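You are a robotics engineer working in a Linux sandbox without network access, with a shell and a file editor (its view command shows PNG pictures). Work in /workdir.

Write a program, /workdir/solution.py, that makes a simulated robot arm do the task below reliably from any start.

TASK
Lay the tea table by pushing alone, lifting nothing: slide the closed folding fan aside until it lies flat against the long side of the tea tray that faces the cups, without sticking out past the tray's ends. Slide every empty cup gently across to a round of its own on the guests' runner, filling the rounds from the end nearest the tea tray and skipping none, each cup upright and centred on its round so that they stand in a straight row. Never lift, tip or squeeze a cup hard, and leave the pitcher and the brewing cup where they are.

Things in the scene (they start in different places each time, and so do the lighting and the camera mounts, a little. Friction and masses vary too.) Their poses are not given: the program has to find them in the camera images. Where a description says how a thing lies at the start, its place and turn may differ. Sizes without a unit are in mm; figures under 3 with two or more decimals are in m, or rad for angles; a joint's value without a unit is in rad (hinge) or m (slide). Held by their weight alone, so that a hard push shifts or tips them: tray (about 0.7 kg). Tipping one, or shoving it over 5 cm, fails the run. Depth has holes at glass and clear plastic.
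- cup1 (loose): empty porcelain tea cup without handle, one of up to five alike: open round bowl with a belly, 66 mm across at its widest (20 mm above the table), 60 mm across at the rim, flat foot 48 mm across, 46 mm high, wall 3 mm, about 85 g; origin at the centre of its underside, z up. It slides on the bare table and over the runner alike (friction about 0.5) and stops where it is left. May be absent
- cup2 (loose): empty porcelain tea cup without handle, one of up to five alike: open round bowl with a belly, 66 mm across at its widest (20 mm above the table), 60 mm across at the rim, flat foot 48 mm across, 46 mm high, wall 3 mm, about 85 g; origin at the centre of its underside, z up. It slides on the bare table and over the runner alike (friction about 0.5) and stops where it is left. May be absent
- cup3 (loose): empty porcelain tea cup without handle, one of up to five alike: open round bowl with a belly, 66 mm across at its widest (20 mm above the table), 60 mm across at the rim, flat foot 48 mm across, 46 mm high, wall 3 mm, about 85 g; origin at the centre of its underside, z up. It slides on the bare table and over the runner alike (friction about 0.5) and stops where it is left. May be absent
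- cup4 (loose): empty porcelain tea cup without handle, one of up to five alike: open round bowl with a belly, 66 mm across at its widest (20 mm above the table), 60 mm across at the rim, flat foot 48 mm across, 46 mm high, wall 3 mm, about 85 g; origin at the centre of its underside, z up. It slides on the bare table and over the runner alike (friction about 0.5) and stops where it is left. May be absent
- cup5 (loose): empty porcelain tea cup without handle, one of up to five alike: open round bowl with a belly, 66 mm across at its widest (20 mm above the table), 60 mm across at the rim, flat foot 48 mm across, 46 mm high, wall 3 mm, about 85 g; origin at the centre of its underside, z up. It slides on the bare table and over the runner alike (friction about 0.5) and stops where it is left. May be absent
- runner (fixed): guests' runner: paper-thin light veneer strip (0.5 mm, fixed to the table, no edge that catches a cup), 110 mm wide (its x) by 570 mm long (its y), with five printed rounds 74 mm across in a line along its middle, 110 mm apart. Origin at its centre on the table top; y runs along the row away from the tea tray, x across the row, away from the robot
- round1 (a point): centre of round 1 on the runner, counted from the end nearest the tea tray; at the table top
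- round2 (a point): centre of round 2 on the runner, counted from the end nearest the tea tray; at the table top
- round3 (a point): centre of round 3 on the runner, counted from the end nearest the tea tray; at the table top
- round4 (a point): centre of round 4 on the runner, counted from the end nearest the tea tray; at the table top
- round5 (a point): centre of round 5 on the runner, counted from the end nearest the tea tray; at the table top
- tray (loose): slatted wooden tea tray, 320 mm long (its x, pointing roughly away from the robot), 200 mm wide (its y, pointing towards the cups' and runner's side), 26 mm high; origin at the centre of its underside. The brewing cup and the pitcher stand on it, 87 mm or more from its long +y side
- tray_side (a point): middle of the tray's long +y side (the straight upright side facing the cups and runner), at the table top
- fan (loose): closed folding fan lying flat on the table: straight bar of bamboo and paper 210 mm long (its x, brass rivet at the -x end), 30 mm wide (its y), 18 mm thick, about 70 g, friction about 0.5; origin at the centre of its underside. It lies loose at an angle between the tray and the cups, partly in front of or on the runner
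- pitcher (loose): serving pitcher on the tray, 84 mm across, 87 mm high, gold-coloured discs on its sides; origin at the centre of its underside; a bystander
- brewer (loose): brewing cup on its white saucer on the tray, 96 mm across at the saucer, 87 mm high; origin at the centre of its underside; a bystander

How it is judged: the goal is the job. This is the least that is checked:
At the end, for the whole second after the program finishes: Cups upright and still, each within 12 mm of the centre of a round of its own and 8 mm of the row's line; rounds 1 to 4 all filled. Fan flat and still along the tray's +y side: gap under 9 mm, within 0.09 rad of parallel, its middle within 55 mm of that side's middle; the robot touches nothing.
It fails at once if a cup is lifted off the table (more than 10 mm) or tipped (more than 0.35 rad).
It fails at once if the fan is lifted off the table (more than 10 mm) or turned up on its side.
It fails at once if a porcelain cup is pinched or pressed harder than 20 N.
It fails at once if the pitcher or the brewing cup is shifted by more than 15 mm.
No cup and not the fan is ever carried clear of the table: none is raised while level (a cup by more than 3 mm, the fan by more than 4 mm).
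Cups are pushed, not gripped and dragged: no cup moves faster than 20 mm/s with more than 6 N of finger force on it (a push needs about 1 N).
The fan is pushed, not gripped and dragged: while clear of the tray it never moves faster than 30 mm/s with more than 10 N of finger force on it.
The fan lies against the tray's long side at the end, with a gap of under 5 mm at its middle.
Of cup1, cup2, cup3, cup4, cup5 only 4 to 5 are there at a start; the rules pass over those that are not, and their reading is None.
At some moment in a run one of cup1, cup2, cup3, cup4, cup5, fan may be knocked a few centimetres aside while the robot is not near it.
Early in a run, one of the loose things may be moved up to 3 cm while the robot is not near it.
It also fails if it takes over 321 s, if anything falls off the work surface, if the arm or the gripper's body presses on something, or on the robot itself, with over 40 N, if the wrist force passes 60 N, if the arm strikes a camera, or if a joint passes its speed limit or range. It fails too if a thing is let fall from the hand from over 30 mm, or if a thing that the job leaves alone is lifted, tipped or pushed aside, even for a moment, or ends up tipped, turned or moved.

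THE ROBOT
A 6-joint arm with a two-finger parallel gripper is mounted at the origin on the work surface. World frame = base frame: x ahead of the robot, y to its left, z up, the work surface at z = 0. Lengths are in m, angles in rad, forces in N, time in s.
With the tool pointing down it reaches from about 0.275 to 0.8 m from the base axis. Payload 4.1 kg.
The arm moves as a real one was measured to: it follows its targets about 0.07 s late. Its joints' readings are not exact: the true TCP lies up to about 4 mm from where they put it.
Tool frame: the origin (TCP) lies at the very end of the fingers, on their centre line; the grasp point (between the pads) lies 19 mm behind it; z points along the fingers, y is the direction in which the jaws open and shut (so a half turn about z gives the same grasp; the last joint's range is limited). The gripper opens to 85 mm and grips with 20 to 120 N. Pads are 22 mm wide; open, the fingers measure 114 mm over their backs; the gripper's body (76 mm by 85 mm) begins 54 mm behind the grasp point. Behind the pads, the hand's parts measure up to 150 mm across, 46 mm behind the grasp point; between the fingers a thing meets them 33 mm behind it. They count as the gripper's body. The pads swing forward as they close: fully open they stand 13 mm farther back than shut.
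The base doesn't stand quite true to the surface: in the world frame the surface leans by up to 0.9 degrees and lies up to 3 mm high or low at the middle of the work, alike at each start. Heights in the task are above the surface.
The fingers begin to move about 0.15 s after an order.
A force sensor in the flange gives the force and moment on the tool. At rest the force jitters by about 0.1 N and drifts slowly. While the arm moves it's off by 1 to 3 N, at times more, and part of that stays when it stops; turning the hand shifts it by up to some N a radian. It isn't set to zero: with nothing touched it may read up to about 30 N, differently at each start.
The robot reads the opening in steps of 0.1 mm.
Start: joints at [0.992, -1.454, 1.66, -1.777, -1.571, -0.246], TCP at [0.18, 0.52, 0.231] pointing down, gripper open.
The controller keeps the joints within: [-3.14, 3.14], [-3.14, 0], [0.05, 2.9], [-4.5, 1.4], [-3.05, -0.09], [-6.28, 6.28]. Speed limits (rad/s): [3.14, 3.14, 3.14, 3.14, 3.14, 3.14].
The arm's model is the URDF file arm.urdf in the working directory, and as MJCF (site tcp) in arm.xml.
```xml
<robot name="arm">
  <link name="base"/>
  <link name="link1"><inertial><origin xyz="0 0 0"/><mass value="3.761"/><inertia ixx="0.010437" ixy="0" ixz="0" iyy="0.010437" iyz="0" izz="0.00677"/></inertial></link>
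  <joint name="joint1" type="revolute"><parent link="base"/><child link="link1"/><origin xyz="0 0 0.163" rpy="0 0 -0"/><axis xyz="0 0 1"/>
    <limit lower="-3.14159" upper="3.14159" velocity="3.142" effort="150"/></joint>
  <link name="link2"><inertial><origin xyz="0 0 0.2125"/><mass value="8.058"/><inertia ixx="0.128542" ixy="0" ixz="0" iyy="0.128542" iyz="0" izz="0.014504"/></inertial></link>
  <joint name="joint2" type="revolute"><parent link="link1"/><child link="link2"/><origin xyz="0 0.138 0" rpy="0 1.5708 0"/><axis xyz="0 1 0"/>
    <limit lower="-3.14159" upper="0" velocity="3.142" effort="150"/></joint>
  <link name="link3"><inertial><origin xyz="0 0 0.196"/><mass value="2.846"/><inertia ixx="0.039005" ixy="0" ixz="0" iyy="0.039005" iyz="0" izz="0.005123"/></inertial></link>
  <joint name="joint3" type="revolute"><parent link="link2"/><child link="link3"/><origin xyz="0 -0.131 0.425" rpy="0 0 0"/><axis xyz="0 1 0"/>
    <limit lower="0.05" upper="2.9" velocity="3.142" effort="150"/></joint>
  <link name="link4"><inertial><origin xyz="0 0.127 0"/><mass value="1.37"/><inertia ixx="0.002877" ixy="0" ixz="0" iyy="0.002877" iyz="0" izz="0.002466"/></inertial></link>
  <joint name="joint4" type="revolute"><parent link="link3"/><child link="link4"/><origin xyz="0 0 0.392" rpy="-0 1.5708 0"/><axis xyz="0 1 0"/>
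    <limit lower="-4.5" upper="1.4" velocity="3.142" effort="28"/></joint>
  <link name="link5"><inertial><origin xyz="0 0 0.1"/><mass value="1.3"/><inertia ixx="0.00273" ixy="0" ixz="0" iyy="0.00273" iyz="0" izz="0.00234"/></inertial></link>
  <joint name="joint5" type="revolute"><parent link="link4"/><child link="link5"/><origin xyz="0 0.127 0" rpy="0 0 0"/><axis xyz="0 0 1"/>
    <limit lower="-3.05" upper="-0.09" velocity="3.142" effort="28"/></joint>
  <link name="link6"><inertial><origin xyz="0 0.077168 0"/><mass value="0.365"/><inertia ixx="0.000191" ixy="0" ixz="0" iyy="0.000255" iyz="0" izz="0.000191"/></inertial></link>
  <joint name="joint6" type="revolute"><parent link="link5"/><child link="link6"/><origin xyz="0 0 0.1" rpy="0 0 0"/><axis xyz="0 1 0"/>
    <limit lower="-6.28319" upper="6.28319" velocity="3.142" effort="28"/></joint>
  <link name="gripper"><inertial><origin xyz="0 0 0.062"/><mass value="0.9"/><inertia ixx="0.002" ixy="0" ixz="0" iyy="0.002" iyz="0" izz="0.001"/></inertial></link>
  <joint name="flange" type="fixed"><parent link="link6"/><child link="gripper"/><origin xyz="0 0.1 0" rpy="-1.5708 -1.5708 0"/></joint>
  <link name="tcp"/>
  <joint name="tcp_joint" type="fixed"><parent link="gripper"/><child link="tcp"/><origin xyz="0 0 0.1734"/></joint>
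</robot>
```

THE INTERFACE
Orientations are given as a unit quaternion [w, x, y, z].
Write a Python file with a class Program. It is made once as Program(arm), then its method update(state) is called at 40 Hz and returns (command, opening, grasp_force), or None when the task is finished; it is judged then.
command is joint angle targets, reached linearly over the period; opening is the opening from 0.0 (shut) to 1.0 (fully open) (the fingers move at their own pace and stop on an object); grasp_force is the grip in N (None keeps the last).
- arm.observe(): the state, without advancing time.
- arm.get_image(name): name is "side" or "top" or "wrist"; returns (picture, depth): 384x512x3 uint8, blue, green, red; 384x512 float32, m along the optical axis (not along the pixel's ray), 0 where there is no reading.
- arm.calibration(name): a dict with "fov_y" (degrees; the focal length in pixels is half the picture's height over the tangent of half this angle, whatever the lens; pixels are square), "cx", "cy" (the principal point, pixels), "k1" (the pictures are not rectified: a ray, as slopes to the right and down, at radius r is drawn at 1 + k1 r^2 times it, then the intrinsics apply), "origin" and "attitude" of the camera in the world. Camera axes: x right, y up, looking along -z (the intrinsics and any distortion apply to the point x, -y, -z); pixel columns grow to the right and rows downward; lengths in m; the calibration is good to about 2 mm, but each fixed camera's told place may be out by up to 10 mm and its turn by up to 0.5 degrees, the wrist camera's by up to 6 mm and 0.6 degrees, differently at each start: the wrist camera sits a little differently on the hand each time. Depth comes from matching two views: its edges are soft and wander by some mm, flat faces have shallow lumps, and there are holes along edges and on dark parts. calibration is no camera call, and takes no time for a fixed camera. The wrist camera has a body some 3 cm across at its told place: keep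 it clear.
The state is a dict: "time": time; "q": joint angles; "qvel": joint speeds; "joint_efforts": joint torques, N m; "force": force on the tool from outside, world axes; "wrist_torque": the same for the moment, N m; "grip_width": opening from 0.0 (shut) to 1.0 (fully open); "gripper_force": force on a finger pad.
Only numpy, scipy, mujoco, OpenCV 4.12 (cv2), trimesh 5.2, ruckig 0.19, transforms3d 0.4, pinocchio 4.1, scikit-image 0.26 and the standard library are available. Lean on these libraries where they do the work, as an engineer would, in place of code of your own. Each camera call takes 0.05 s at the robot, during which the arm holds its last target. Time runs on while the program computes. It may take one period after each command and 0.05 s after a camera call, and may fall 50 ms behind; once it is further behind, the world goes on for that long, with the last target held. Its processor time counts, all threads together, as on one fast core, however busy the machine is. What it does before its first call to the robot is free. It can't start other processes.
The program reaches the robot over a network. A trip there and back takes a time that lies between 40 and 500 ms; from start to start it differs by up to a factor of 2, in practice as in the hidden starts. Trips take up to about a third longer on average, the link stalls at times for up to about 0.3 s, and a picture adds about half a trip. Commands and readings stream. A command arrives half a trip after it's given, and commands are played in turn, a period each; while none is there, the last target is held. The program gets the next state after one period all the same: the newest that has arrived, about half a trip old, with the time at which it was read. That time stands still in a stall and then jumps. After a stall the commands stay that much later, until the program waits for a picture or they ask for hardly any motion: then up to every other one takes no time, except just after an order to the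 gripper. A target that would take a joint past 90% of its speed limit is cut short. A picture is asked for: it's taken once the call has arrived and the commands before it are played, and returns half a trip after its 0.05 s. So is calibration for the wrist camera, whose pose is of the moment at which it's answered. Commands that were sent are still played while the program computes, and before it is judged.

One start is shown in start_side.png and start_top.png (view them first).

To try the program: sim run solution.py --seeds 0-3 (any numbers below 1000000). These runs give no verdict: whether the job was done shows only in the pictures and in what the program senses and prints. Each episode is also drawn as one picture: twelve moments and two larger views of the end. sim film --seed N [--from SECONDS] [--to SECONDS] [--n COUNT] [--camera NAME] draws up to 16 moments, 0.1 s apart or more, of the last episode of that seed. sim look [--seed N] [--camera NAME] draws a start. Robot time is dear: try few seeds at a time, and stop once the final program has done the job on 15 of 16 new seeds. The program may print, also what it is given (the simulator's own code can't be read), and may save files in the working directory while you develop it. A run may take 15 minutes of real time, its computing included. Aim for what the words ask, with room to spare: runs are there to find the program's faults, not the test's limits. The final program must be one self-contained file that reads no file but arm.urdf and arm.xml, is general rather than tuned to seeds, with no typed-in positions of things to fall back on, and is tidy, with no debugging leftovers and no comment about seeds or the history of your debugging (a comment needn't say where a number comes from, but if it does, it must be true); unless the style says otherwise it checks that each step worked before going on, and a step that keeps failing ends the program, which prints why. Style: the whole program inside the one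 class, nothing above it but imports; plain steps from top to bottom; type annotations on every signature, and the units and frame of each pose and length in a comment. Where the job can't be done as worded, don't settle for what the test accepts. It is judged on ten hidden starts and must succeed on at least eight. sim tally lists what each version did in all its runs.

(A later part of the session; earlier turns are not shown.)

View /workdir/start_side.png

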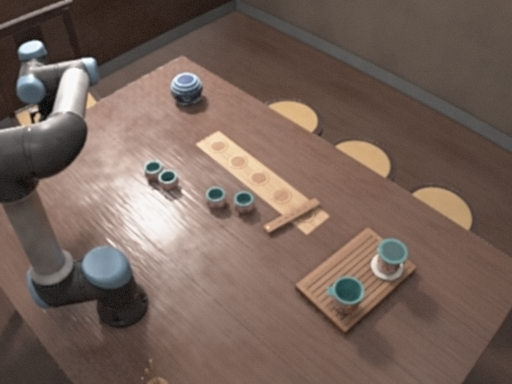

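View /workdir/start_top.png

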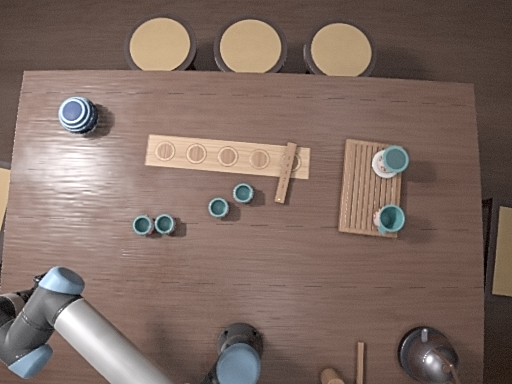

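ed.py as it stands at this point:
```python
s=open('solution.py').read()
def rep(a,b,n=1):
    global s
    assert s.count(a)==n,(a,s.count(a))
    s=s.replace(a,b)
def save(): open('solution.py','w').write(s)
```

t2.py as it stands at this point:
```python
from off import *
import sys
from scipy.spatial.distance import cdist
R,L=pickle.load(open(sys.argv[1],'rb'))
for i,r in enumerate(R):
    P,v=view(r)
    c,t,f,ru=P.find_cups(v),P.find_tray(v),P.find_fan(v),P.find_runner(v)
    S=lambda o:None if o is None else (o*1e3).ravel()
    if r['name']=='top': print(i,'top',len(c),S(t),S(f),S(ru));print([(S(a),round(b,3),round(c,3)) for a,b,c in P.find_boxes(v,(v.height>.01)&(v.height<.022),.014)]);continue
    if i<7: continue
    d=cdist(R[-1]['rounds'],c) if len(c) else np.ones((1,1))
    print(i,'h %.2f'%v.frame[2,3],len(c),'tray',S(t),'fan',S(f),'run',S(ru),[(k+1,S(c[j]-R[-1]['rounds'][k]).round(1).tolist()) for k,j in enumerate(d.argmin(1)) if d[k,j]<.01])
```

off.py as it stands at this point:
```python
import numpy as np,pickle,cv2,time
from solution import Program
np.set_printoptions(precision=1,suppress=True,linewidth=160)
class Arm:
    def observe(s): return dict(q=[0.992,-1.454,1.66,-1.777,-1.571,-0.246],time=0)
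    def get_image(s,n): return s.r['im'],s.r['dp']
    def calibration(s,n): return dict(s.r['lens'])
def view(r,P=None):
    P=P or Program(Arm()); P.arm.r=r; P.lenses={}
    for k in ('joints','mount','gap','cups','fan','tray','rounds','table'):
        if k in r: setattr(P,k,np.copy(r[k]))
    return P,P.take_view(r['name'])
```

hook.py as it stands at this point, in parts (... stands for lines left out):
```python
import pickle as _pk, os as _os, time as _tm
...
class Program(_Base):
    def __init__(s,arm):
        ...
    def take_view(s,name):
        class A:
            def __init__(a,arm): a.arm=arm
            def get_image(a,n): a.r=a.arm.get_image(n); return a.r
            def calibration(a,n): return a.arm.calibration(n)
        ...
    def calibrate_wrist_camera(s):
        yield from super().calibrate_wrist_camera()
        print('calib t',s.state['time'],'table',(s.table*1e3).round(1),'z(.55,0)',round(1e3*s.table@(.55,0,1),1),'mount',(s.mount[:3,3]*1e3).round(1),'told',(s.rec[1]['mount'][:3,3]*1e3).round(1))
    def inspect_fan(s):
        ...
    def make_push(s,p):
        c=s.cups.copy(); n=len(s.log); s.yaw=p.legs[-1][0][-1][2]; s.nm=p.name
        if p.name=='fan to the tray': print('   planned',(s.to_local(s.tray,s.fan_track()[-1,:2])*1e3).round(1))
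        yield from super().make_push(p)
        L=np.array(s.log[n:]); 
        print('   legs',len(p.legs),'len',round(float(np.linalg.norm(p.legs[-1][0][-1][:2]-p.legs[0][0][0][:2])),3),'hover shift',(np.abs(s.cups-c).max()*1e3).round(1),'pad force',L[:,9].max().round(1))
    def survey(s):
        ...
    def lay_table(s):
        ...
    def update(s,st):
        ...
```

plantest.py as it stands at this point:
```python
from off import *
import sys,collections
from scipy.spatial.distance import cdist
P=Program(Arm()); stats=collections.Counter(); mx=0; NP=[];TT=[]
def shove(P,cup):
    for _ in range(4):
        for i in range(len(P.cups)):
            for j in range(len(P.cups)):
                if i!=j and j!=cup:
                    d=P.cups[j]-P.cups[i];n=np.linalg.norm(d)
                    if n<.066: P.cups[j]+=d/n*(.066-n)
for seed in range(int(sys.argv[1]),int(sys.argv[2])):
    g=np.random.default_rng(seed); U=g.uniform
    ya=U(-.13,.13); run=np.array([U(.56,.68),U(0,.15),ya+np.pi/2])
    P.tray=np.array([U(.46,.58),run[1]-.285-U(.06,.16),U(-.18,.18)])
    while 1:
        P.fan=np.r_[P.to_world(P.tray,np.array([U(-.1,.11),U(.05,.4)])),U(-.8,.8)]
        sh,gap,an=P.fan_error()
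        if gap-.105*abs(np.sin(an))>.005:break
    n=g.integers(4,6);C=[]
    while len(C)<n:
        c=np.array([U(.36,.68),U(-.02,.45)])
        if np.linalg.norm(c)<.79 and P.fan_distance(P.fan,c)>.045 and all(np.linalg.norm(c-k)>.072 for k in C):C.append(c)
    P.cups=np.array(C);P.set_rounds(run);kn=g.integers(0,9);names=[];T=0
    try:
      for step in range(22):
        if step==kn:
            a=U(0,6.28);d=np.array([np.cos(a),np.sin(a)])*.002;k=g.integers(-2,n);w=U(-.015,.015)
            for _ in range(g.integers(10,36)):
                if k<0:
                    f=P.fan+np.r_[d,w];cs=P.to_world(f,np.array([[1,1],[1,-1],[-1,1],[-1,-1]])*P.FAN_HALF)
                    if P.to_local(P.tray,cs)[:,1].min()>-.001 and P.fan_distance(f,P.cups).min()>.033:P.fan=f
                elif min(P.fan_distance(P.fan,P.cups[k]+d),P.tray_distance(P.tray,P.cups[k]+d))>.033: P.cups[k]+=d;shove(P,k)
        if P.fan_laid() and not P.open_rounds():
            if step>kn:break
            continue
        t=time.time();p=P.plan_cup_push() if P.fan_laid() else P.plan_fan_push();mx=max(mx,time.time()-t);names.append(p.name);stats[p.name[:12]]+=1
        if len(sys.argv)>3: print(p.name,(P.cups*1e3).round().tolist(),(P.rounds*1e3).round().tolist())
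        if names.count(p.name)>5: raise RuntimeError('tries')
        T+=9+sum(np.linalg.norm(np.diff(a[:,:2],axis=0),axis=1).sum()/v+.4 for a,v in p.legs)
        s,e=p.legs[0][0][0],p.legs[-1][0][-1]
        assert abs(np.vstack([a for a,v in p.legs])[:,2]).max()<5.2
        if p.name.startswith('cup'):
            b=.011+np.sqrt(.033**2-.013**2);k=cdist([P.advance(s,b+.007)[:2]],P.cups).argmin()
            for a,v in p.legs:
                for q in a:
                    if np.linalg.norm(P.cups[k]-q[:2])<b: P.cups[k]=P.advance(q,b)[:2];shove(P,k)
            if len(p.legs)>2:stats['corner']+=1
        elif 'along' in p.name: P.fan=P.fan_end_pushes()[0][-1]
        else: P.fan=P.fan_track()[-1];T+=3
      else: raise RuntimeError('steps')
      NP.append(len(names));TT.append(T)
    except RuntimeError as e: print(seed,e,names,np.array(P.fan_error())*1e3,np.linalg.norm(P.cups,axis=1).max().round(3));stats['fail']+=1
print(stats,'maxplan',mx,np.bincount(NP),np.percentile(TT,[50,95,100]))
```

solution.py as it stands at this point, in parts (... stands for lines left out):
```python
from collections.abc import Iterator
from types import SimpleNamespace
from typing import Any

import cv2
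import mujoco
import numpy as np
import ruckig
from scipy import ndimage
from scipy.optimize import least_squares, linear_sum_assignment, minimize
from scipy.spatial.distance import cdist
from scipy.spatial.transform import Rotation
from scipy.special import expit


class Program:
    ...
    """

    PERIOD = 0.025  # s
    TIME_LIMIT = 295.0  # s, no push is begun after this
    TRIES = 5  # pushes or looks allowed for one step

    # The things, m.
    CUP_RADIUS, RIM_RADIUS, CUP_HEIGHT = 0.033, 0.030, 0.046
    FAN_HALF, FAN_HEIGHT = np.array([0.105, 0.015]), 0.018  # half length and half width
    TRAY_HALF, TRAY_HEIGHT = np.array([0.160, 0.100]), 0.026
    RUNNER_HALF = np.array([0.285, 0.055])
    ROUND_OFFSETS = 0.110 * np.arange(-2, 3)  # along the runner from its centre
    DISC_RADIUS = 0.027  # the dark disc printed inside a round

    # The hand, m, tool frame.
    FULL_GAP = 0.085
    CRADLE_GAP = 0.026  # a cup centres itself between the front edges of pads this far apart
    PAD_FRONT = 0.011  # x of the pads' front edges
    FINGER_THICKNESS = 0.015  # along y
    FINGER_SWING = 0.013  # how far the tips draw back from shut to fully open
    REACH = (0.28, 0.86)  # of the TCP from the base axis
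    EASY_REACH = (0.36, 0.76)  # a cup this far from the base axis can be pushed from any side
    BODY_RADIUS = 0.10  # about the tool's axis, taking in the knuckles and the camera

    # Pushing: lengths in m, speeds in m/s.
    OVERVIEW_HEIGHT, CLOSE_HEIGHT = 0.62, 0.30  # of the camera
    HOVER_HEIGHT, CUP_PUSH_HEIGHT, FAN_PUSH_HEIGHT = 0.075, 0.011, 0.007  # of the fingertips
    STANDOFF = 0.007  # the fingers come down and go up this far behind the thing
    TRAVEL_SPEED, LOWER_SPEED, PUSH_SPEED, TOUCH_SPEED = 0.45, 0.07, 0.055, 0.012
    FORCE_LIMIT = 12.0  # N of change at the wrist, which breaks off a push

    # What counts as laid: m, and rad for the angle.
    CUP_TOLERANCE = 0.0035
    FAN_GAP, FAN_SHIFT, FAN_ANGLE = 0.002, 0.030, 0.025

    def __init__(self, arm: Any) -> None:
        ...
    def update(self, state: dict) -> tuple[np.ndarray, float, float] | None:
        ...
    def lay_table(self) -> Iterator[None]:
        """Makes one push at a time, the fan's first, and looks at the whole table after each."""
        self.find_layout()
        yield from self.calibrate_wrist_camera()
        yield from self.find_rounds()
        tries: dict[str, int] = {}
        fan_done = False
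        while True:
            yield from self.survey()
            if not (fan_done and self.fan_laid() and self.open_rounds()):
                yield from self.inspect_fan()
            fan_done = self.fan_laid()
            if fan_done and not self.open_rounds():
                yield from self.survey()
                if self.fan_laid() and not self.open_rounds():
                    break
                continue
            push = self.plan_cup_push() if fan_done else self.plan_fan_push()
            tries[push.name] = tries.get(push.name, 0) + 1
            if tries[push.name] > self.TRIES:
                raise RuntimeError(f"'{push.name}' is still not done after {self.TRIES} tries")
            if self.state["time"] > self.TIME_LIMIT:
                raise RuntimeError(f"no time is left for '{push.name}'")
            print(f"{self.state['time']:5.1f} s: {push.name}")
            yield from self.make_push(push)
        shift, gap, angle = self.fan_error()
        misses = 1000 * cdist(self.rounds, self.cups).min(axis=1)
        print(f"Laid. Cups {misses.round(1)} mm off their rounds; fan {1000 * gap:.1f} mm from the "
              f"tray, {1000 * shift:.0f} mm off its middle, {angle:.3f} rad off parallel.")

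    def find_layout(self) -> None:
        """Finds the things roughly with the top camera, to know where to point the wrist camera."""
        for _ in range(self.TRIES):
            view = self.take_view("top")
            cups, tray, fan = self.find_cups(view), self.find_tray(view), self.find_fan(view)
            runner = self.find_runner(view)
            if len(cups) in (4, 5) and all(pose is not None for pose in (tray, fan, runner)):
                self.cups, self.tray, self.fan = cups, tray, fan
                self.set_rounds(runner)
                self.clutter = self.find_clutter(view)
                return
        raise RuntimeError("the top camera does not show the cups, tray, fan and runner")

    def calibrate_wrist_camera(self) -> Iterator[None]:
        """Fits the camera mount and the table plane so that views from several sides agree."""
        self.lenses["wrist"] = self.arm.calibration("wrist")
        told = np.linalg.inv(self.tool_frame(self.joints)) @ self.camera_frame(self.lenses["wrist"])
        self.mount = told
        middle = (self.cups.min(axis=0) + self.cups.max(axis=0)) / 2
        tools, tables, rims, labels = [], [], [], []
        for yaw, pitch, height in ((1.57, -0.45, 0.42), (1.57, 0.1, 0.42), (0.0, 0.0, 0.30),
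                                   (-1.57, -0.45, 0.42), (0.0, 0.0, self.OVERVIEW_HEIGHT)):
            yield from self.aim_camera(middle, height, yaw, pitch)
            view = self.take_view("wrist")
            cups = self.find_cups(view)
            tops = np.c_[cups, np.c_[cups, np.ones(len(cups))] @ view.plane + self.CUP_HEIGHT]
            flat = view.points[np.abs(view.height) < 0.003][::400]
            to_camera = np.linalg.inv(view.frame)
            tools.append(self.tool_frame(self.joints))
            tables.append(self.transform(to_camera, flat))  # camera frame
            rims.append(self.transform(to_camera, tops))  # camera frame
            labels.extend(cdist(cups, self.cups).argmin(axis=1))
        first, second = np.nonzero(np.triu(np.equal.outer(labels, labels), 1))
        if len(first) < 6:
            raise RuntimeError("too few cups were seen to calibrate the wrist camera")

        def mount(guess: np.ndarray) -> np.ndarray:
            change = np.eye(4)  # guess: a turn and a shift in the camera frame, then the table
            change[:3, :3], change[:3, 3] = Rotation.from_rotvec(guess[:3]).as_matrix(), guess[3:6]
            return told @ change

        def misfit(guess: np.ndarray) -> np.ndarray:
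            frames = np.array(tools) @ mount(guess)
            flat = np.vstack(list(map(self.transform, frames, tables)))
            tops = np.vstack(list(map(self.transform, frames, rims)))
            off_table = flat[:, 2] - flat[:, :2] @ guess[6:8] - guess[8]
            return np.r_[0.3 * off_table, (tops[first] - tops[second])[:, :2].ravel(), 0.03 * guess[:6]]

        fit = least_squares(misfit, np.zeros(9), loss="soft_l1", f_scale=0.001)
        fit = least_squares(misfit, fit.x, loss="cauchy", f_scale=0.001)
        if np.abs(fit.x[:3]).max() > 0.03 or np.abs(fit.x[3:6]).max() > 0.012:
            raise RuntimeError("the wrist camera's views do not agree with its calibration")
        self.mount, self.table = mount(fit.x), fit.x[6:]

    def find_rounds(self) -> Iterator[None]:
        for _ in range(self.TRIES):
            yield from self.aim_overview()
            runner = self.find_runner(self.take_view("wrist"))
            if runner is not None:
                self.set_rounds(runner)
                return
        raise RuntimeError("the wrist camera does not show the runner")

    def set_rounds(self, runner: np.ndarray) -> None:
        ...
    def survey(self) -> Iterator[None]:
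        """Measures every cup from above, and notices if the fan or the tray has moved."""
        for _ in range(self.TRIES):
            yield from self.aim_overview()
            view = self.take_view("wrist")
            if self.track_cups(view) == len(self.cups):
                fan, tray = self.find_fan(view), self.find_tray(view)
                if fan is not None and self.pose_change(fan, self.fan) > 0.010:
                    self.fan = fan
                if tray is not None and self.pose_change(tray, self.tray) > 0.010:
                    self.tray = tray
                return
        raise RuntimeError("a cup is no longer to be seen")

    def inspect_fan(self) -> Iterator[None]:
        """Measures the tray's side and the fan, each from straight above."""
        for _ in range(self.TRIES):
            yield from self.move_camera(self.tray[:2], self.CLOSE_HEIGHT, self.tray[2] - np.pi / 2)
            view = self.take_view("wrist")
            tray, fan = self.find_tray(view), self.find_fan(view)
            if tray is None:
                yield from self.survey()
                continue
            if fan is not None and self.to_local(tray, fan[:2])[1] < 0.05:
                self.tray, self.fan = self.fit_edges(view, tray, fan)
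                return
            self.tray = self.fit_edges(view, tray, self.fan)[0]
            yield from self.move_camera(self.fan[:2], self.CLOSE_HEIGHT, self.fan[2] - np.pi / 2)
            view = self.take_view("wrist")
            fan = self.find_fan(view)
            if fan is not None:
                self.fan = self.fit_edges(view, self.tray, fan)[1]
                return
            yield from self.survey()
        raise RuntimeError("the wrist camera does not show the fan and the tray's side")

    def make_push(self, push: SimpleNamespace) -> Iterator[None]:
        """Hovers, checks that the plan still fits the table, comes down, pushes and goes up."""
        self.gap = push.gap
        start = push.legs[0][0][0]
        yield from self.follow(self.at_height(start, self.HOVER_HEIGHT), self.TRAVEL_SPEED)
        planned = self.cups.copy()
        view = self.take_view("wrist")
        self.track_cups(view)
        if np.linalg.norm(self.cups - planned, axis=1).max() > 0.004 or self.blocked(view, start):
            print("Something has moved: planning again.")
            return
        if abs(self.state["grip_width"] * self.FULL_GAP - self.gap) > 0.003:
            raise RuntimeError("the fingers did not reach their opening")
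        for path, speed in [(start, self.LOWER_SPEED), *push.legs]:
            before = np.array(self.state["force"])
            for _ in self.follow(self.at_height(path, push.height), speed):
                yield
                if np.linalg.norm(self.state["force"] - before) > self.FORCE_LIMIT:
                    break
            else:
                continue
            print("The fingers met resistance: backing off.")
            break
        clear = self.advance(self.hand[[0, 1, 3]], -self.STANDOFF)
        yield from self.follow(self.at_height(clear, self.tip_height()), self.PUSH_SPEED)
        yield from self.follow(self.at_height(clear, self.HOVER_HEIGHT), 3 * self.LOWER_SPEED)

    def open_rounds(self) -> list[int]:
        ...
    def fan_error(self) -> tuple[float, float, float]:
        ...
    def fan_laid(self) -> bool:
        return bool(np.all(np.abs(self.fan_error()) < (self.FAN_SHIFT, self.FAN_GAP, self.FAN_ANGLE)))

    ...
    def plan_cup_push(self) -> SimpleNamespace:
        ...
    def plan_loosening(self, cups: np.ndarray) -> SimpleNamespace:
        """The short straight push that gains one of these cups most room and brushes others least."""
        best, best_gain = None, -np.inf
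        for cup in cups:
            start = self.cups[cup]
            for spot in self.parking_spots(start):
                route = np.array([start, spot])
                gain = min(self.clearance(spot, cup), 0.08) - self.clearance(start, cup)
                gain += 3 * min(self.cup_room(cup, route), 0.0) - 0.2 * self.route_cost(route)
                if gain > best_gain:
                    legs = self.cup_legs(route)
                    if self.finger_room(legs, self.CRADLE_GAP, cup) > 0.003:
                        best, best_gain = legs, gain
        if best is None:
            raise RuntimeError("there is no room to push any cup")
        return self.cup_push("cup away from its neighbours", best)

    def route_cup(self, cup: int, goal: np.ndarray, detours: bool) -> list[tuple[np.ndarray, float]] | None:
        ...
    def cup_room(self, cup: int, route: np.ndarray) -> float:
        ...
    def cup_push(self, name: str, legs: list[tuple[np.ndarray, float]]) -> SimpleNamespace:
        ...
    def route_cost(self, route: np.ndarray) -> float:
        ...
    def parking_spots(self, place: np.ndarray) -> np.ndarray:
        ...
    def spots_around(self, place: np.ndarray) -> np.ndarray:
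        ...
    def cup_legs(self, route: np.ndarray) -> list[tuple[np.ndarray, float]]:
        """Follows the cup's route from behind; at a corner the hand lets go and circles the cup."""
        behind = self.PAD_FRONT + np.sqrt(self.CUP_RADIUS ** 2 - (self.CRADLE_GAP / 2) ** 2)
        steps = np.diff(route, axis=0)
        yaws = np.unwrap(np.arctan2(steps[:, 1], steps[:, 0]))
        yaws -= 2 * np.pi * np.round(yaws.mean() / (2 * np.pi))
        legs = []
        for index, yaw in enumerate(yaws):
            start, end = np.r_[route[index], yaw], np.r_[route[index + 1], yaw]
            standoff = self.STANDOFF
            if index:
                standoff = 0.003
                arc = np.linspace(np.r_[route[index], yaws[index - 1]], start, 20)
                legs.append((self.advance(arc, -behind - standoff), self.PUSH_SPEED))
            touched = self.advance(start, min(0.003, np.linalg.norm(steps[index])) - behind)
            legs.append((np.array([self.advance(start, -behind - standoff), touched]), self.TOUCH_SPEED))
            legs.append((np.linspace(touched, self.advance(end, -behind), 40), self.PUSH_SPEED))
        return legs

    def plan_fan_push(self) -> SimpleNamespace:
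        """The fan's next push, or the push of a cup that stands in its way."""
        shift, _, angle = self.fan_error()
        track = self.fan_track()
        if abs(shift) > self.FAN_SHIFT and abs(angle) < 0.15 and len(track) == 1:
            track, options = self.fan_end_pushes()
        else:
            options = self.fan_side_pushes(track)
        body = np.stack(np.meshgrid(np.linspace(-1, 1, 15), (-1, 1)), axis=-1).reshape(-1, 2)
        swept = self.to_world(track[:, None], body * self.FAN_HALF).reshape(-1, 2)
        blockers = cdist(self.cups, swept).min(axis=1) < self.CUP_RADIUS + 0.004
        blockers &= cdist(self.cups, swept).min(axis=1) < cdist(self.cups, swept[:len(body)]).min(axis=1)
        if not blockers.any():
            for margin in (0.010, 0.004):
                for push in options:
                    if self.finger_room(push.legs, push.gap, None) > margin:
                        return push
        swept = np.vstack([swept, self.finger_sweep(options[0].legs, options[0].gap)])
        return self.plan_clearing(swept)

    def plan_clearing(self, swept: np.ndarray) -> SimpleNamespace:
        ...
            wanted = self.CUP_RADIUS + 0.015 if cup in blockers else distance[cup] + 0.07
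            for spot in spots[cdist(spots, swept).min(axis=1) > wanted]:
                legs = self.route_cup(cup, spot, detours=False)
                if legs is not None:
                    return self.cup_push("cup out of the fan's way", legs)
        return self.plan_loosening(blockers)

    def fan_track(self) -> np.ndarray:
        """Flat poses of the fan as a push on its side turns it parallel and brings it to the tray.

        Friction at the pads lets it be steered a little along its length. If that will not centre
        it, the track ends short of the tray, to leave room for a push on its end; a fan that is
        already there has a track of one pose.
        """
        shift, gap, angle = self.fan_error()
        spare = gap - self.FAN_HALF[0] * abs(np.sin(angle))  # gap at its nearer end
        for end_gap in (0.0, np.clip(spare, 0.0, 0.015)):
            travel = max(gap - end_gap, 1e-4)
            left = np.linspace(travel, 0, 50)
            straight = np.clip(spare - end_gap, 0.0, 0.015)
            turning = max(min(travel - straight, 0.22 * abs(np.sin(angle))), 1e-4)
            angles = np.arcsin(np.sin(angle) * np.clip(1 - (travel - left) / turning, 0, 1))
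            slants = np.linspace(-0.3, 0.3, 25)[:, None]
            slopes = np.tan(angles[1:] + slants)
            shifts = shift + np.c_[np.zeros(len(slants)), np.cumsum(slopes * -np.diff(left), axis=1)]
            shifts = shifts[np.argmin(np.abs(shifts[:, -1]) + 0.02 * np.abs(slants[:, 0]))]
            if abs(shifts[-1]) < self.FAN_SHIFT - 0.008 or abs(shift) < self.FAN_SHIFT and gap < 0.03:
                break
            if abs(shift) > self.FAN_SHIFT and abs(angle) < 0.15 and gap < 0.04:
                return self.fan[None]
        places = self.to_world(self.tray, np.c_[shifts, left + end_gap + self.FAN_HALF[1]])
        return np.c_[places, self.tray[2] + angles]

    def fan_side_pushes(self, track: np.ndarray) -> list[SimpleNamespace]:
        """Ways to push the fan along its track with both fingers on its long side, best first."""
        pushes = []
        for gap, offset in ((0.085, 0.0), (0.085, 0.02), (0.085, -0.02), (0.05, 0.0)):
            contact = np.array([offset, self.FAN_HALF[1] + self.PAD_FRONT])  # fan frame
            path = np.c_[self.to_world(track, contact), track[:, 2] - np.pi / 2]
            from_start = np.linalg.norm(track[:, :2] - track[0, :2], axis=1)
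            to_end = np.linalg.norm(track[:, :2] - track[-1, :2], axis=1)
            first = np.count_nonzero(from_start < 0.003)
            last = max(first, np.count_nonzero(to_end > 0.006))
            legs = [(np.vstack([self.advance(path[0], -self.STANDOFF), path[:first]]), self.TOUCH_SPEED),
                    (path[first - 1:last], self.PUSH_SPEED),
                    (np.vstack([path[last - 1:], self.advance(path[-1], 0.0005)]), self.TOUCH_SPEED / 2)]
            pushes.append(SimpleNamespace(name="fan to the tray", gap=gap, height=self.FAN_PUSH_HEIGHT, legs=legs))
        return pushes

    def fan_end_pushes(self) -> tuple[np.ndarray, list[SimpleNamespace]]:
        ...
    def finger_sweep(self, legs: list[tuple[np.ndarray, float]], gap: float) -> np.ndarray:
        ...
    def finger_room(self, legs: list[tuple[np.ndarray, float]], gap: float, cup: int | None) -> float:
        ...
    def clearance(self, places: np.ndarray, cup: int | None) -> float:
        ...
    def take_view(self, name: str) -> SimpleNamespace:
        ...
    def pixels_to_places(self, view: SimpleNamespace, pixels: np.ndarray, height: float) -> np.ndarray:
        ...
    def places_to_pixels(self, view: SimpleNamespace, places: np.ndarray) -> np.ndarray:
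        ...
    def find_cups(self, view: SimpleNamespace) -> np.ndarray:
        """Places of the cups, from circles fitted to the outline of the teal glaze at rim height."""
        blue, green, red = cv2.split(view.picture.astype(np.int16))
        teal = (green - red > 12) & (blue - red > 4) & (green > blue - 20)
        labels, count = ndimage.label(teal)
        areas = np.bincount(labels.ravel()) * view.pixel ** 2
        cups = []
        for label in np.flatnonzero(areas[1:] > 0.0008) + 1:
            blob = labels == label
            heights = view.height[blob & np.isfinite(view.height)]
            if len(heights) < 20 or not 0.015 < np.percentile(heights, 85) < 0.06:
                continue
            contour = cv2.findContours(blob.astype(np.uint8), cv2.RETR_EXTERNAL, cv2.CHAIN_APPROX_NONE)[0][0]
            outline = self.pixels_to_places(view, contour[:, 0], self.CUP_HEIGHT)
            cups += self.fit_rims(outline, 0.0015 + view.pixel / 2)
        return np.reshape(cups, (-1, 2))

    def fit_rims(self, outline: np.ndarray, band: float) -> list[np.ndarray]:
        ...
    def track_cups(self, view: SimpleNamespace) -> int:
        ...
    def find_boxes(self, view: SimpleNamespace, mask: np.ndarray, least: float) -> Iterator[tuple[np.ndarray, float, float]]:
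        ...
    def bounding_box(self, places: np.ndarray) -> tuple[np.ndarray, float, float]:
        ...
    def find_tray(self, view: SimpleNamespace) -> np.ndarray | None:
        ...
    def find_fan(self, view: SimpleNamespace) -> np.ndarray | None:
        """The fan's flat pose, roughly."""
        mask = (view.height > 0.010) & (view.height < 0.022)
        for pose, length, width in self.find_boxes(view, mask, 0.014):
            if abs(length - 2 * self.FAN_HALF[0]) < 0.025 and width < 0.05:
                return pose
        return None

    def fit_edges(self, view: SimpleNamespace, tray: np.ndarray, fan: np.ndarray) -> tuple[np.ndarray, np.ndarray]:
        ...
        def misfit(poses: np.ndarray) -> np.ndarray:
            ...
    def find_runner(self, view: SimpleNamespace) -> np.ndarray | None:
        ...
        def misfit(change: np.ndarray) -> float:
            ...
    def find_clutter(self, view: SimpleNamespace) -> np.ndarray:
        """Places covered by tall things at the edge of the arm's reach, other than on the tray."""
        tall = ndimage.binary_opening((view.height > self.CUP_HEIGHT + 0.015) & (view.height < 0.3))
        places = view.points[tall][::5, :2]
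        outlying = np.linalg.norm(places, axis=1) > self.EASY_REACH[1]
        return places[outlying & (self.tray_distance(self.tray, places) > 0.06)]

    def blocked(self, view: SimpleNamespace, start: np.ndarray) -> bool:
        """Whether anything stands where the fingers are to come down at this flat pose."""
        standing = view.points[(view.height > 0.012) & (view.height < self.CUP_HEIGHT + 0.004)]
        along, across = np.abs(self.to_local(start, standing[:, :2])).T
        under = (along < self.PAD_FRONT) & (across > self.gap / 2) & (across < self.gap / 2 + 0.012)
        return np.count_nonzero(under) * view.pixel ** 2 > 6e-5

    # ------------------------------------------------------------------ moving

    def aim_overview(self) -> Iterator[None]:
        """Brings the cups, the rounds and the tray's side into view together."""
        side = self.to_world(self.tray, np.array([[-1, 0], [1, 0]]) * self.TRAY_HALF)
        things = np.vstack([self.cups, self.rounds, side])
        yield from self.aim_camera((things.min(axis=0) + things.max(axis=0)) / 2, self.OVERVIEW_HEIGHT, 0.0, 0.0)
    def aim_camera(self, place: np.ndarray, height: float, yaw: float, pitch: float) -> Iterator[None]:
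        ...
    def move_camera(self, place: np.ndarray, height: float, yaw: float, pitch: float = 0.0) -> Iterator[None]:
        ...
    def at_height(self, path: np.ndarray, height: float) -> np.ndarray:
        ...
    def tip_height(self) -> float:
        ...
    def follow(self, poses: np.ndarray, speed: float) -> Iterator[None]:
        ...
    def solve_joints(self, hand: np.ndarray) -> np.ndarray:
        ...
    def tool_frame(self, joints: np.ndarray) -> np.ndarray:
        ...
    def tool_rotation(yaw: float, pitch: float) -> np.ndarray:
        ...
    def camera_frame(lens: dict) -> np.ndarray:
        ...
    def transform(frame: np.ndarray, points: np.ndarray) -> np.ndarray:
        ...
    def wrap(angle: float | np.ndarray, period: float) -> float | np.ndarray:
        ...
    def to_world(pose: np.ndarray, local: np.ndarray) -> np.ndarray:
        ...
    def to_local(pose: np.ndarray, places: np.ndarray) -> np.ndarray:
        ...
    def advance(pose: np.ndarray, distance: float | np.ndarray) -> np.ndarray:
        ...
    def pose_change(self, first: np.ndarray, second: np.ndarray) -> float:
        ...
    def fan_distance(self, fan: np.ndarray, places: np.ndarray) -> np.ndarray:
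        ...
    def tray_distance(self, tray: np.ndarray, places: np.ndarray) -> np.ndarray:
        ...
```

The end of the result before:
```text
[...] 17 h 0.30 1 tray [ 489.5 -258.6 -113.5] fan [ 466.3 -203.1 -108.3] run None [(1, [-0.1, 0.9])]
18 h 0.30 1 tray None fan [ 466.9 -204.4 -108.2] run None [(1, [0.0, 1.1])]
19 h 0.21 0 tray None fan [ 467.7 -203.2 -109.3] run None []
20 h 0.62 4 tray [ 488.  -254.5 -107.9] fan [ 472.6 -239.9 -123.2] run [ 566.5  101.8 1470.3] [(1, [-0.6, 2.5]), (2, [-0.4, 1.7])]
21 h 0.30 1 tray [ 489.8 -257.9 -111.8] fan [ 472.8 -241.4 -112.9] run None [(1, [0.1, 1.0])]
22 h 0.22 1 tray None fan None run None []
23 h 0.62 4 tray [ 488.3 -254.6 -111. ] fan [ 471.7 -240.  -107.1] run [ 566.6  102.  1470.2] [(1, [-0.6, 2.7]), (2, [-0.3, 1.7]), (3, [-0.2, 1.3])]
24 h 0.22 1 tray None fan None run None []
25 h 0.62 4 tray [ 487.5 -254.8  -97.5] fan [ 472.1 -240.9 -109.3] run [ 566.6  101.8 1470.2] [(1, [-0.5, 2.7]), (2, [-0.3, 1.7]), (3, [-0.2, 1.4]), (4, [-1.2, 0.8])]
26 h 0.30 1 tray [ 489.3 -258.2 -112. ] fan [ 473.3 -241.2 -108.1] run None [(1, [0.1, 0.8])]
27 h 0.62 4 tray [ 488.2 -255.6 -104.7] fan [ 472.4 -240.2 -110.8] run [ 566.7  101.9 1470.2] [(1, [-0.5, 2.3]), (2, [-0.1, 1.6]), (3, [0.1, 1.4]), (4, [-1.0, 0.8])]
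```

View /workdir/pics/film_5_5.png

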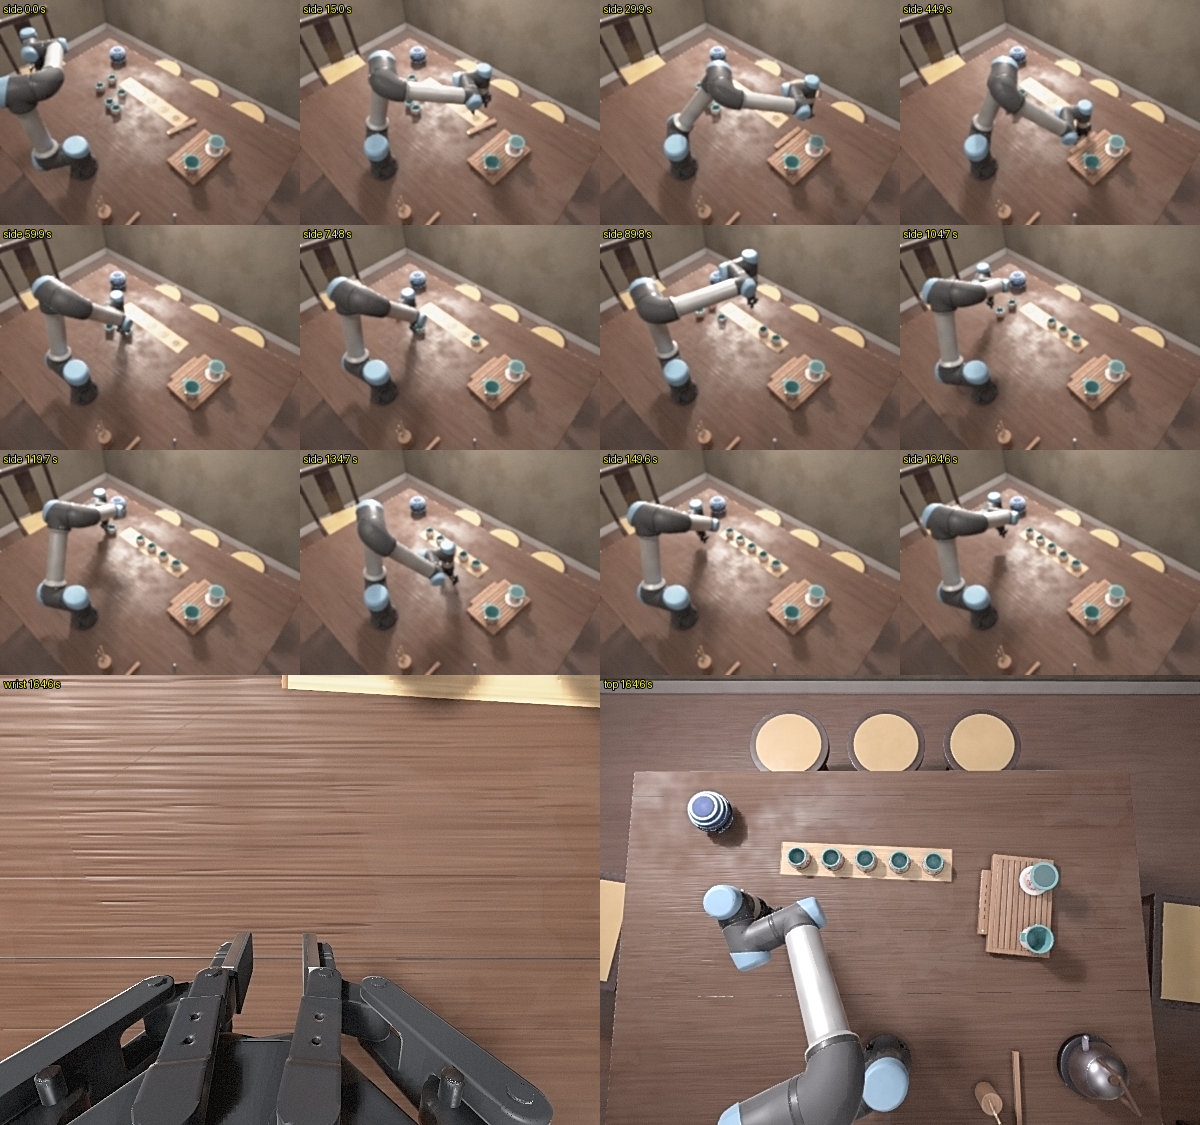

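```bash
cd /workdir; python - <<'E'
from ed import *
import ed
rep("TRIES = 5 ","TRIES = 6 ")
rep("""    CUP_RADIUS, RIM_RADIUS, CUP_HEIGHT = 0.033, 0.030, 0.046
""","""    CUP_RADIUS, RIM_RADIUS, CUP_HEIGHT = 0.033, 0.030, 0.046
    GLAZE_HEIGHT = 0.044  # middle of the teal band around a cup's rim
""")
rep("""    PAD_FRONT = 0.011  # x of the pads' front edges
""","""    CRADLE_DEPTH = 0.0405  # x of the centre of a cup that sits against both those edges
    PAD_FRONT = 0.011  # x of the pads' front edges
""")
rep("behind = self.PAD_FRONT + np.sqrt(self.CUP_RADIUS ** 2 - (self.CRADLE_GAP / 2) ** 2)","behind = self.CRADLE_DEPTH")
rep("@ view.plane + self.CUP_HEIGHT]","@ view.plane + self.GLAZE_HEIGHT]")
rep("contour[:, 0], self.CUP_HEIGHT)","contour[:, 0], self.GLAZE_HEIGHT)")
rep("""            cups, tray, fan = self.find_cups(view), self.find_tray(view), self.find_fan(view)
            runner = self.find_runner(view)
            if len(cups) in (4, 5) and all(pose is not None for pose in (tray, fan, runner)):
                self.cups, self.tray, self.fan = cups, tray, fan
""","""            cups, tray, runner = self.find_cups(view), self.find_tray(view), self.find_runner(view)
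            if len(cups) in (4, 5) and tray is not None and runner is not None:
                self.cups, self.tray = cups, tray
""")
rep("the cups, tray, fan and runner","the cups, the tray and the runner")
rep("yield from self.find_rounds()","yield from self.find_rounds_and_fan()")
rep("def find_rounds(self)","def find_rounds_and_fan(self)")
rep("""            runner = self.find_runner(self.take_view("wrist"))
            if runner is not None:
                self.set_rounds(runner)
                return
        raise RuntimeError("the wrist camera does not show the runner")""","""            view = self.take_view("wrist")
            self.track_cups(view)
            runner, fan = self.find_runner(view), self.find_fan(view)
            if runner is not None and fan is not None:
                self.set_rounds(runner)
                self.fan = fan
                return
        raise RuntimeError("the wrist camera does not show the runner and the fan")""")
rep("""        tools, tables, rims, labels = [], [], [], []
        for yaw, pitch, height in ((1.57, -0.45, 0.42), (1.57, 0.1, 0.42), (0.0, 0.0, 0.30),
                                   (-1.57, -0.45, 0.42), (0.0, 0.0, self.OVERVIEW_HEIGHT)):
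            yield from self.aim_camera(middle, height, yaw, pitch)
""","""        outward = np.arctan2(middle[1], middle[0])
        aims = [self.aim_camera(middle, height, outward + turn, pitch) for height, turn, pitch in
                ((0.40, 1.5, -0.45), (0.40, 1.5, 0.1), (0.30, 0.0, 0.0), (0.40, -1.5, -0.45))]
        tools, tables, rims, labels = [], [], [], []
        for aim in [*aims, self.aim_overview()]:
            yield from aim
""")
rep("""        mask = (view.height > 0.010) & (view.height < 0.022)
""","""        mask = (view.height > 0.010) & (view.height < 0.022)
        mask[mask] = cdist(view.points[mask][:, :2], self.cups).min(axis=1) > self.CUP_RADIUS + 0.002
""")
rep("""        return bool(np.all(np.abs(self.fan_error()) < (self.FAN_SHIFT, self.FAN_GAP, self.FAN_ANGLE)))""",
"""        shift, gap, angle = self.fan_error()
        return abs(shift) < self.FAN_SHIFT and gap < self.FAN_GAP and abs(angle) < self.FAN_ANGLE""")
rep("""        start = push.legs[0][0][0]
""","""        start = push.legs[0][0][0]  # flat pose
""")
rep("> 0.004 or self.blocked(view, start):","> 0.004 or self.sees_surprise(view):")
s=ed.s
a=s.index("    def blocked("); b=s.index("    # ------------------------------------------------------------------ moving")
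s=s[:a]+'''    def sees_surprise(self, view: SimpleNamespace) -> bool:
        """Whether something stands near the hand where no cup, fan or tray is believed to be."""
        strange = (view.height > 0.012) & (view.height < self.CUP_HEIGHT + 0.004)
        places = view.points[strange][:, :2]
        apart = np.min([cdist(places, self.cups).min(axis=1) - self.CUP_RADIUS,
                        self.fan_distance(self.fan, places), self.tray_distance(self.tray, places)], axis=0)
        near = np.linalg.norm(places - self.hand[:2], axis=1) < self.BODY_RADIUS
        strange[strange] = near & (apart > 0.004)
        return np.count_nonzero(ndimage.binary_opening(strange, np.ones((4, 4)))) * view.pixel ** 2 > 1e-4

'''+s[b:]
a=s.index("        shift, _, angle = self.fan_error()\n        track = self.fan_track()"); b=s.index("        body = np.stack(")
s=s[:a]+'''        shift, gap, angle = self.fan_error()
        if gap > self.FAN_NEAR:  # stop short, so that the last push rests on a fresh look
            track = self.fan_track(0.025)
            options = self.fan_side_pushes(track, "fan towards the tray")
        elif abs(shift) > self.FAN_SHIFT and abs(angle) < 0.15:
            track, options = self.fan_end_pushes()
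        else:
            track = self.fan_track(0.0)
            options = self.fan_side_pushes(track, "fan against the tray")
'''+s[b:]
a=s.index("    def fan_track("); b=s.index("        pushes = []\n        for gap, offset")
s=s[:a]+'''    def fan_track(self, end_gap: float) -> np.ndarray:
        """Flat poses of the fan as a push on its side turns it parallel, at most `end_gap` from the tray.

        The push slants, within the pads' friction, to steer it towards the middle of the side.
        """
        shift, gap, angle = self.fan_error()
        swing = abs(np.sin(angle))
        near_end = max(gap - self.FAN_HALF[0] * swing, 0.0)  # gap at its nearer end
        end_gap = min(end_gap, near_end)
        travel = max(gap - end_gap, 1e-4)
        gone = np.linspace(0, travel, 50)
        turning = max(min(travel - min(near_end - end_gap, 0.005), 0.22 * swing), 1e-4)  # part of the travel
        angles = np.arcsin(np.sin(angle) * np.clip(1 - gone / turning, 0, 1))
        slants = np.linspace(-0.3, 0.3, 25)
        shifts = shift + cumulative_trapezoid(np.tan(angles + slants[:, None]), gone, initial=0)
        shifts = shifts[np.argmin(np.abs(shifts[:, -1]) + 0.02 * np.abs(slants))]
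        places = self.to_world(self.tray, np.c_[shifts, gap - gone + self.FAN_HALF[1]])
        return np.c_[places, self.tray[2] + angles]

    def fan_side_pushes(self, track: np.ndarray, name: str) -> list[SimpleNamespace]:
        """Ways to push the fan along its track with both fingers on its long side, best first."""
'''+s[b:]
ed.s=s
rep('name="fan to the tray"','name=name')
rep("from scipy.optimize","from scipy.integrate import cumulative_trapezoid\nfrom scipy.optimize")
rep("""    FORCE_LIMIT =""","""    FAN_NEAR = 0.045  # gap from which one push may take the fan all the way to the tray
    FORCE_LIMIT =""")
rep("self.to_local(tray, fan[:2])[1] < 0.05:","self.to_local(tray, fan[:2])[1] < self.FAN_NEAR + self.FAN_HALF[1]:")
rep("""        blockers = cdist(self.cups, swept).min(axis=1) < self.CUP_RADIUS + 0.004
        blockers &= cdist(self.cups, swept).min(axis=1) < cdist(self.cups, swept[:len(body)]).min(axis=1)
        if not blockers.any():
""","""        apart = cdist(self.cups, swept)
        at_start = apart[:, :len(body)].min(axis=1)
        if np.all(apart.min(axis=1) >= np.minimum(at_start, self.CUP_RADIUS + 0.004)):
""")
save()
s=open('hook.py').read()
s=s.replace("        if p.name=='fan to the tray': print('   planned',(s.to_local(s.tray,s.fan_track()[-1,:2])*1e3).round(1))\n","")
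s=s.replace("'told',(s.rec[1]['mount'][:3,3]*1e3).round(1)","'tops',sum(r['name']=='top' for r in s.rec)")
open('hook.py','w').write(s)
s=open('plantest.py').read()
s=s.replace("P.fan=P.fan_track()[-1]","P.fan=P.fan_track(.025*('towards' in p.name))[-1]").replace("b=.011+np.sqrt(.033**2-.013**2)","b=.0405").replace(">5: raise",">6: raise").replace("p.name[:12]","p.name[:9]")
s=s.replace("    try:\n","""    def go(gen):
        q=P.joints.copy()
        for _ in gen:
            v=abs(P.joints-q)/.025/3.14;q=P.joints.copy()
            if v.max()>VM[0]:VM[:]=v.max(),v.argmax(),seed,P.hand.round(2),q[2]
    P.joints=Q0.copy();P.hand=H0.copy();P.mount=M
    try:
      mid=(P.cups.min(0)+P.cups.max(0))/2;o=np.arctan2(mid[1],mid[0])
      for h,t,pi in ((0.40, 1.5, -0.45), (0.40, 1.5, 0.1), (0.30, 0.0, 0.0), (0.40, -1.5, -0.45)):go(P.aim_camera(mid,h,o+t,pi))
""").replace("        s,e=p.legs","""        go(P.aim_overview())
        if p.name[0]=='f':
            go(P.move_camera(P.tray[:2],.3,P.tray[2]-np.pi/2));go(P.move_camera(P.fan[:2],.3,P.fan[2]-np.pi/2))
        go(P.follow(P.at_height(p.legs[0][0][0],.075),.45))
        for a,v in p.legs: go(P.follow(P.at_height(a,.01),.07))
        s,e=p.legs""").replace("NP=[];","VM=[0];Q0=P.joints.copy();H0=P.hand.copy();M=pickle.load(open('data/r214466669.pkl','rb'))[0][-1]['mount'];NP=[];")+"print(VM)\n"
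open('plantest.py','w').write(s)
E
export OMP_NUM_THREADS=1; for i in 0 1 2 3; do python plantest.py ${i}00 ${i}60 > pt$i.txt 2>&1 & done; wait; cat pt?.txt | sed 's/cup away from its neighbours/away/g'
python t2.py data/r214492051.pkl | sed -n '/^2[45] /p';python t2.py data/r214466669.pkl | tail -3
cat > t3.py <<'E'
from off import *
import glob
for f in glob.glob('data/r*.pkl'):
  R,L=pickle.load(open(f,'rb'))
  for i,r in enumerate(R):
    if r['name']=='top' or i<8:continue
    P,v=view(r)
    if v.frame[2,3]>.25: continue
    T=P.tool_frame(P.joints);P.hand[:2]=T[:2,3];P.track_cups(v);o=[P.sees_surprise(v)]
    P.cups+=.01;P.fan[:2]+=.01;o.append(P.sees_surprise(v));print(np.array(o,int),end='')
  print()
E
python t3.py
```

```bash
cd /workdir; mkdir -p tops; cat > probe2.py <<'E'
import pickle,time
class Program:
    def __init__(s,arm): s.a=arm
    def update(s,st):
        R=[]
        for i in range(2):
            im,dp=s.a.get_image('top');R.append(dict(name='top',im=im,dp=dp,lens=s.a.calibration('top')))
        pickle.dump(R,open(f'tops/{time.time_ns()}.pkl','wb'))
E
sim run probe2.py --seeds 3-22 | grep -c ran; cat > t4.py <<'E'
from off import *
import glob
for f in sorted(glob.glob('tops/*')):
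  for r in pickle.load(open(f,'rb')):
    P,v=view(r);c,t,ru=P.find_cups(v),P.find_tray(v),P.find_runner(v);S=lambda o:None if o is None else (o*1e3).round()
    if t is not None:P.tray=t
    cl=P.find_clutter(v)
    print(f[-10:-4],len(c),S(t),S(ru),'rmax %.2f xmin %.2f'%(np.linalg.norm(c,axis=1).max(),c[:,0].min()),len(cl),'%.2f'%np.linalg.norm(cl,axis=1).min())
E
python t4.py
```

```text
Counter({'cup to ro': 299, 'fan towar': 63, 'fan again': 62, 'corner': 55, 'fan along': 12, 'cup out o': 6}) maxplan 0.0834050178527832 [ 0  0  0  0  0  1 13 18 21  6  0  1] [112.3 139.1 168.2]
[np.float64(0.8109235909552169), np.int64(5), 24, array([ 0.5,  0.2,  0.3, -0.8, -0.3]), np.float64(1.6623633627305932)]
Counter({'cup to ro': 292, 'fan again': 62, 'fan towar': 60, 'corner': 43, 'fan along': 15, 'cup out o': 3}) maxplan 0.2248213291168213 [ 0  0  0  0  0  0 12 28 16  4] [110.7 128.2 134.2]
[np.float64(0.8219280122032827), np.int64(5), 101, array([ 0.5,  0.2,  0.3, -0.8, -0.3]), np.float64(1.6560386068747923)]
Counter({'cup to ro': 295, 'fan again': 62, 'fan towar': 59, 'corner': 52, 'fan along': 18, 'cup out o': 10}) maxplan 0.09748005867004395 [ 0  0  0  0  0  0 13 19 21  6  0  1] [113.8 136.7 161.8]
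[np.float64(0.8323487485353163), np.int64(5), 201, array([ 0.5,  0.2,  0.3, -0.8, -0.3]), np.float64(1.6846216843919875)]
353 tries ["cup out of the fan's way", "cup out of the fan's way", "cup out of the fan's way", "cup out of the fan's way", "cup out of the fan's way", "cup out of the fan's way", "cup out of the fan's way"] [ -97.7  356.7 -292.3] 0.785
Counter({'cup to ro': 286, 'fan again': 64, 'fan towar': 58, 'corner': 48, 'cup out o': 15, 'fan along': 14, 'fail': 1}) maxplan 0.08906316757202148 [ 0  0  0  0  0  0 13 23 17  5  1] [109.7 135.3 146.6]
[np.float64(0.836143906601805), np.int64(5), 345, array([ 0.5,  0.2,  0.3, -0.8, -0.3]), np.float64(1.7198770402346333)]
[0 1][0 1][0 1][0 1][0 1][0 1][0 1][0 1][0 1]
[0 0][0 1][0 1][0 1][0 1][0 1][0 1]
[0 1][0 1][0 1][0 1][0 1][0 1]
[0 0][0 1][0 1][0 1][0 1]
Traceback (most recent call last):
  File "/workdir/t2.py", line 7, in <module>
    c,t,f,ru=P.find_cups(v),P.find_tray(v),P.find_fan(v),P.find_runner(v)
                                           ~~~~~~~~~~^^^
  File "/workdir/solution.py", line 603, in find_fan
    mask[mask] = cdist(view.points[mask][:, :2], self.cups).min(axis=1) > self.CUP_RADIUS + 0.002
                 ~~~~~~~~~~~~~~~~~~~~~~~~~~~~~~~~~~~~~~~~~~~~~~^^^^^^^^
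ValueError: zero-size array to reduction operation minimum which has no identity
Traceback (most recent call last):
  File "/workdir/t2.py", line 7, in <module>
    c,t,f,ru=P.find_cups(v),P.find_tray(v),P.find_fan(v),P.find_runner(v)
                                           ~~~~~~~~~~^^^
  File "/workdir/solution.py", line 603, in find_fan
    mask[mask] = cdist(view.points[mask][:, :2], self.cups).min(axis=1) > self.CUP_RADIUS + 0.002
                 ~~~~~~~~~~~~~~~~~~~~~~~~~~~~~~~~~~~~~~~~~~~~~~^^^^^^^^
ValueError: zero-size array to reduction operation minimum which has no identity
```

```text
20
435576 5 [ 511. -363.  -72.] [ 623.   27. 1463.] rmax 0.71 xmin 0.36 180 0.91
435576 5 [ 515. -362.  -89.] [ 623.   27. 1463.] rmax 0.71 xmin 0.36 181 0.91
152148 5 [ 487. -336. -129.] [ 630.   62. 1512.] rmax 0.71 xmin 0.40 199 0.90
152148 5 [ 486. -337. -121.] [ 630.   62. 1512.] rmax 0.71 xmin 0.40 199 0.90
995697 3 [ 579. -279.  -27.] [ 642.   85. 1543.] rmax 0.70 xmin 0.45 195 0.89
995697 3 [ 580. -280.  -42.] [ 642.   85. 1543.] rmax 0.70 xmin 0.45 195 0.89
488296 5 [ 532. -347.  -73.] [  647.    26. -1551.] rmax 0.71 xmin 0.43 190 0.88
488296 5 [ 533. -345.  -56.] [  647.    26. -1550.] rmax 0.71 xmin 0.43 185 0.88
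761675 4 [ 524. -337.  -38.] [  591.    68. -1506.] rmax 0.59 xmin 0.40 200 0.89
761675 4 [ 525. -338.  -30.] [  591.    68. -1506.] rmax 0.59 xmin 0.40 194 0.88
789537 5 [ 482. -396.   54.] [ 612.  -23. 1508.] rmax 0.68 xmin 0.34 184 0.94
789537 5 [ 479. -394.   71.] [ 612.  -23. 1508.] rmax 0.68 xmin 0.34 179 0.95
768007 4 [ 498. -242.   84.] [  609.   103. -1509.] rmax 0.69 xmin 0.45 188 0.94
768007 4 [ 496. -243.   95.] [  609.   103. -1509.] rmax 0.69 xmin 0.45 194 0.95
680705 5 [ 483. -397.   62.] [ 612.   -7. 1484.] rmax 0.67 xmin 0.34 197 0.88
680705 5 [ 480. -397.   89.] [ 612.   -7. 1484.] rmax 0.67 xmin 0.34 200 0.88
010758 4 [ 365. -262.  -91.] [ 474.   93. 1461.] rmax 0.61 xmin 0.30 172 0.88
010758 4 [ 366. -263.  -91.] [ 474.   93. 1462.] rmax 0.61 xmin 0.30 171 0.87
567633 5 [ 434. -258. -109.] [ 535.  155. 1489.] rmax 0.70 xmin 0.31 193 0.91
567633 5 [ 434. -258. -109.] [ 535.  155. 1489.] rmax 0.70 xmin 0.31 190 0.91
188859 5 [ 493. -392. -132.] [ 635.  -23. 1512.] rmax 0.70 xmin 0.44 193 0.91
188859 5 [ 493. -392. -122.] [ 634.  -23. 1512.] rmax 0.70 xmin 0.44 190 0.91
670750 5 [ 536. -249.   58.] [  647.   121. -1478.] rmax 0.72 xmin 0.38 190 0.91
670750 5 [ 537. -249.   62.] [  647.   121. -1478.] rmax 0.72 xmin 0.38 189 0.91
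337376 5 [ 532. -370.  -25.] [ 636.   45. 1463.] rmax 0.65 xmin 0.42 187 0.87
337376 5 [ 533. -369.  -35.] [ 636.   45. 1463.] rmax 0.65 xmin 0.42 182 0.87
590118 4 [ 497. -364.   82.] [ 604.   42. 1532.] rmax 0.65 xmin 0.44 182 0.89
590118 4 [ 497. -362.   83.] [ 604.   42. 1531.] rmax 0.65 xmin 0.44 177 0.89
471041 5 [ 497. -301.   57.] [ 644.   63. 1539.] rmax 0.70 xmin 0.36 189 0.92
471041 5 [ 502. -305.   24.] [ 644.   63. 1539.] rmax 0.70 xmin 0.36 189 0.92
370673 4 [ 533. -333.   24.] [ 602.   52. 1469.] rmax 0.65 xmin 0.42 173 0.92
370673 4 [ 533. -332.   37.] [ 602.   52. 1469.] rmax 0.65 xmin 0.42 176 0.92
446314 4 [ 434. -381.  109.] [  546.    23. -1564.] rmax 0.61 xmin 0.33 203 0.86
446314 4 [ 431. -383.  126.] [  546.    23. -1564.] rmax 0.61 xmin 0.33 200 0.87
259326 4 [ 425. -343.   15.] [ 540.   39. 1470.] rmax 0.61 xmin 0.36 191 0.95
259326 4 [ 423. -343.   25.] [ 540.   39. 1470.] rmax 0.61 xmin 0.36 189 0.95
790667 3 [ 545. -322.  -87.] [ 642.   29. 1469.] rmax 0.57 xmin 0.39 197 0.87
790667 3 [ 547. -322. -100.] [ 642.   29. 1469.] rmax 0.57 xmin 0.39 195 0.87
837800 5 [ 485. -279.   97.] [  598.    55. -1539.] rmax 0.68 xmin 0.41 196 0.88
837800 5 [ 486. -281.   89.] [  598.    55. -1538.] rmax 0.68 xmin 0.41 190 0.88
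```

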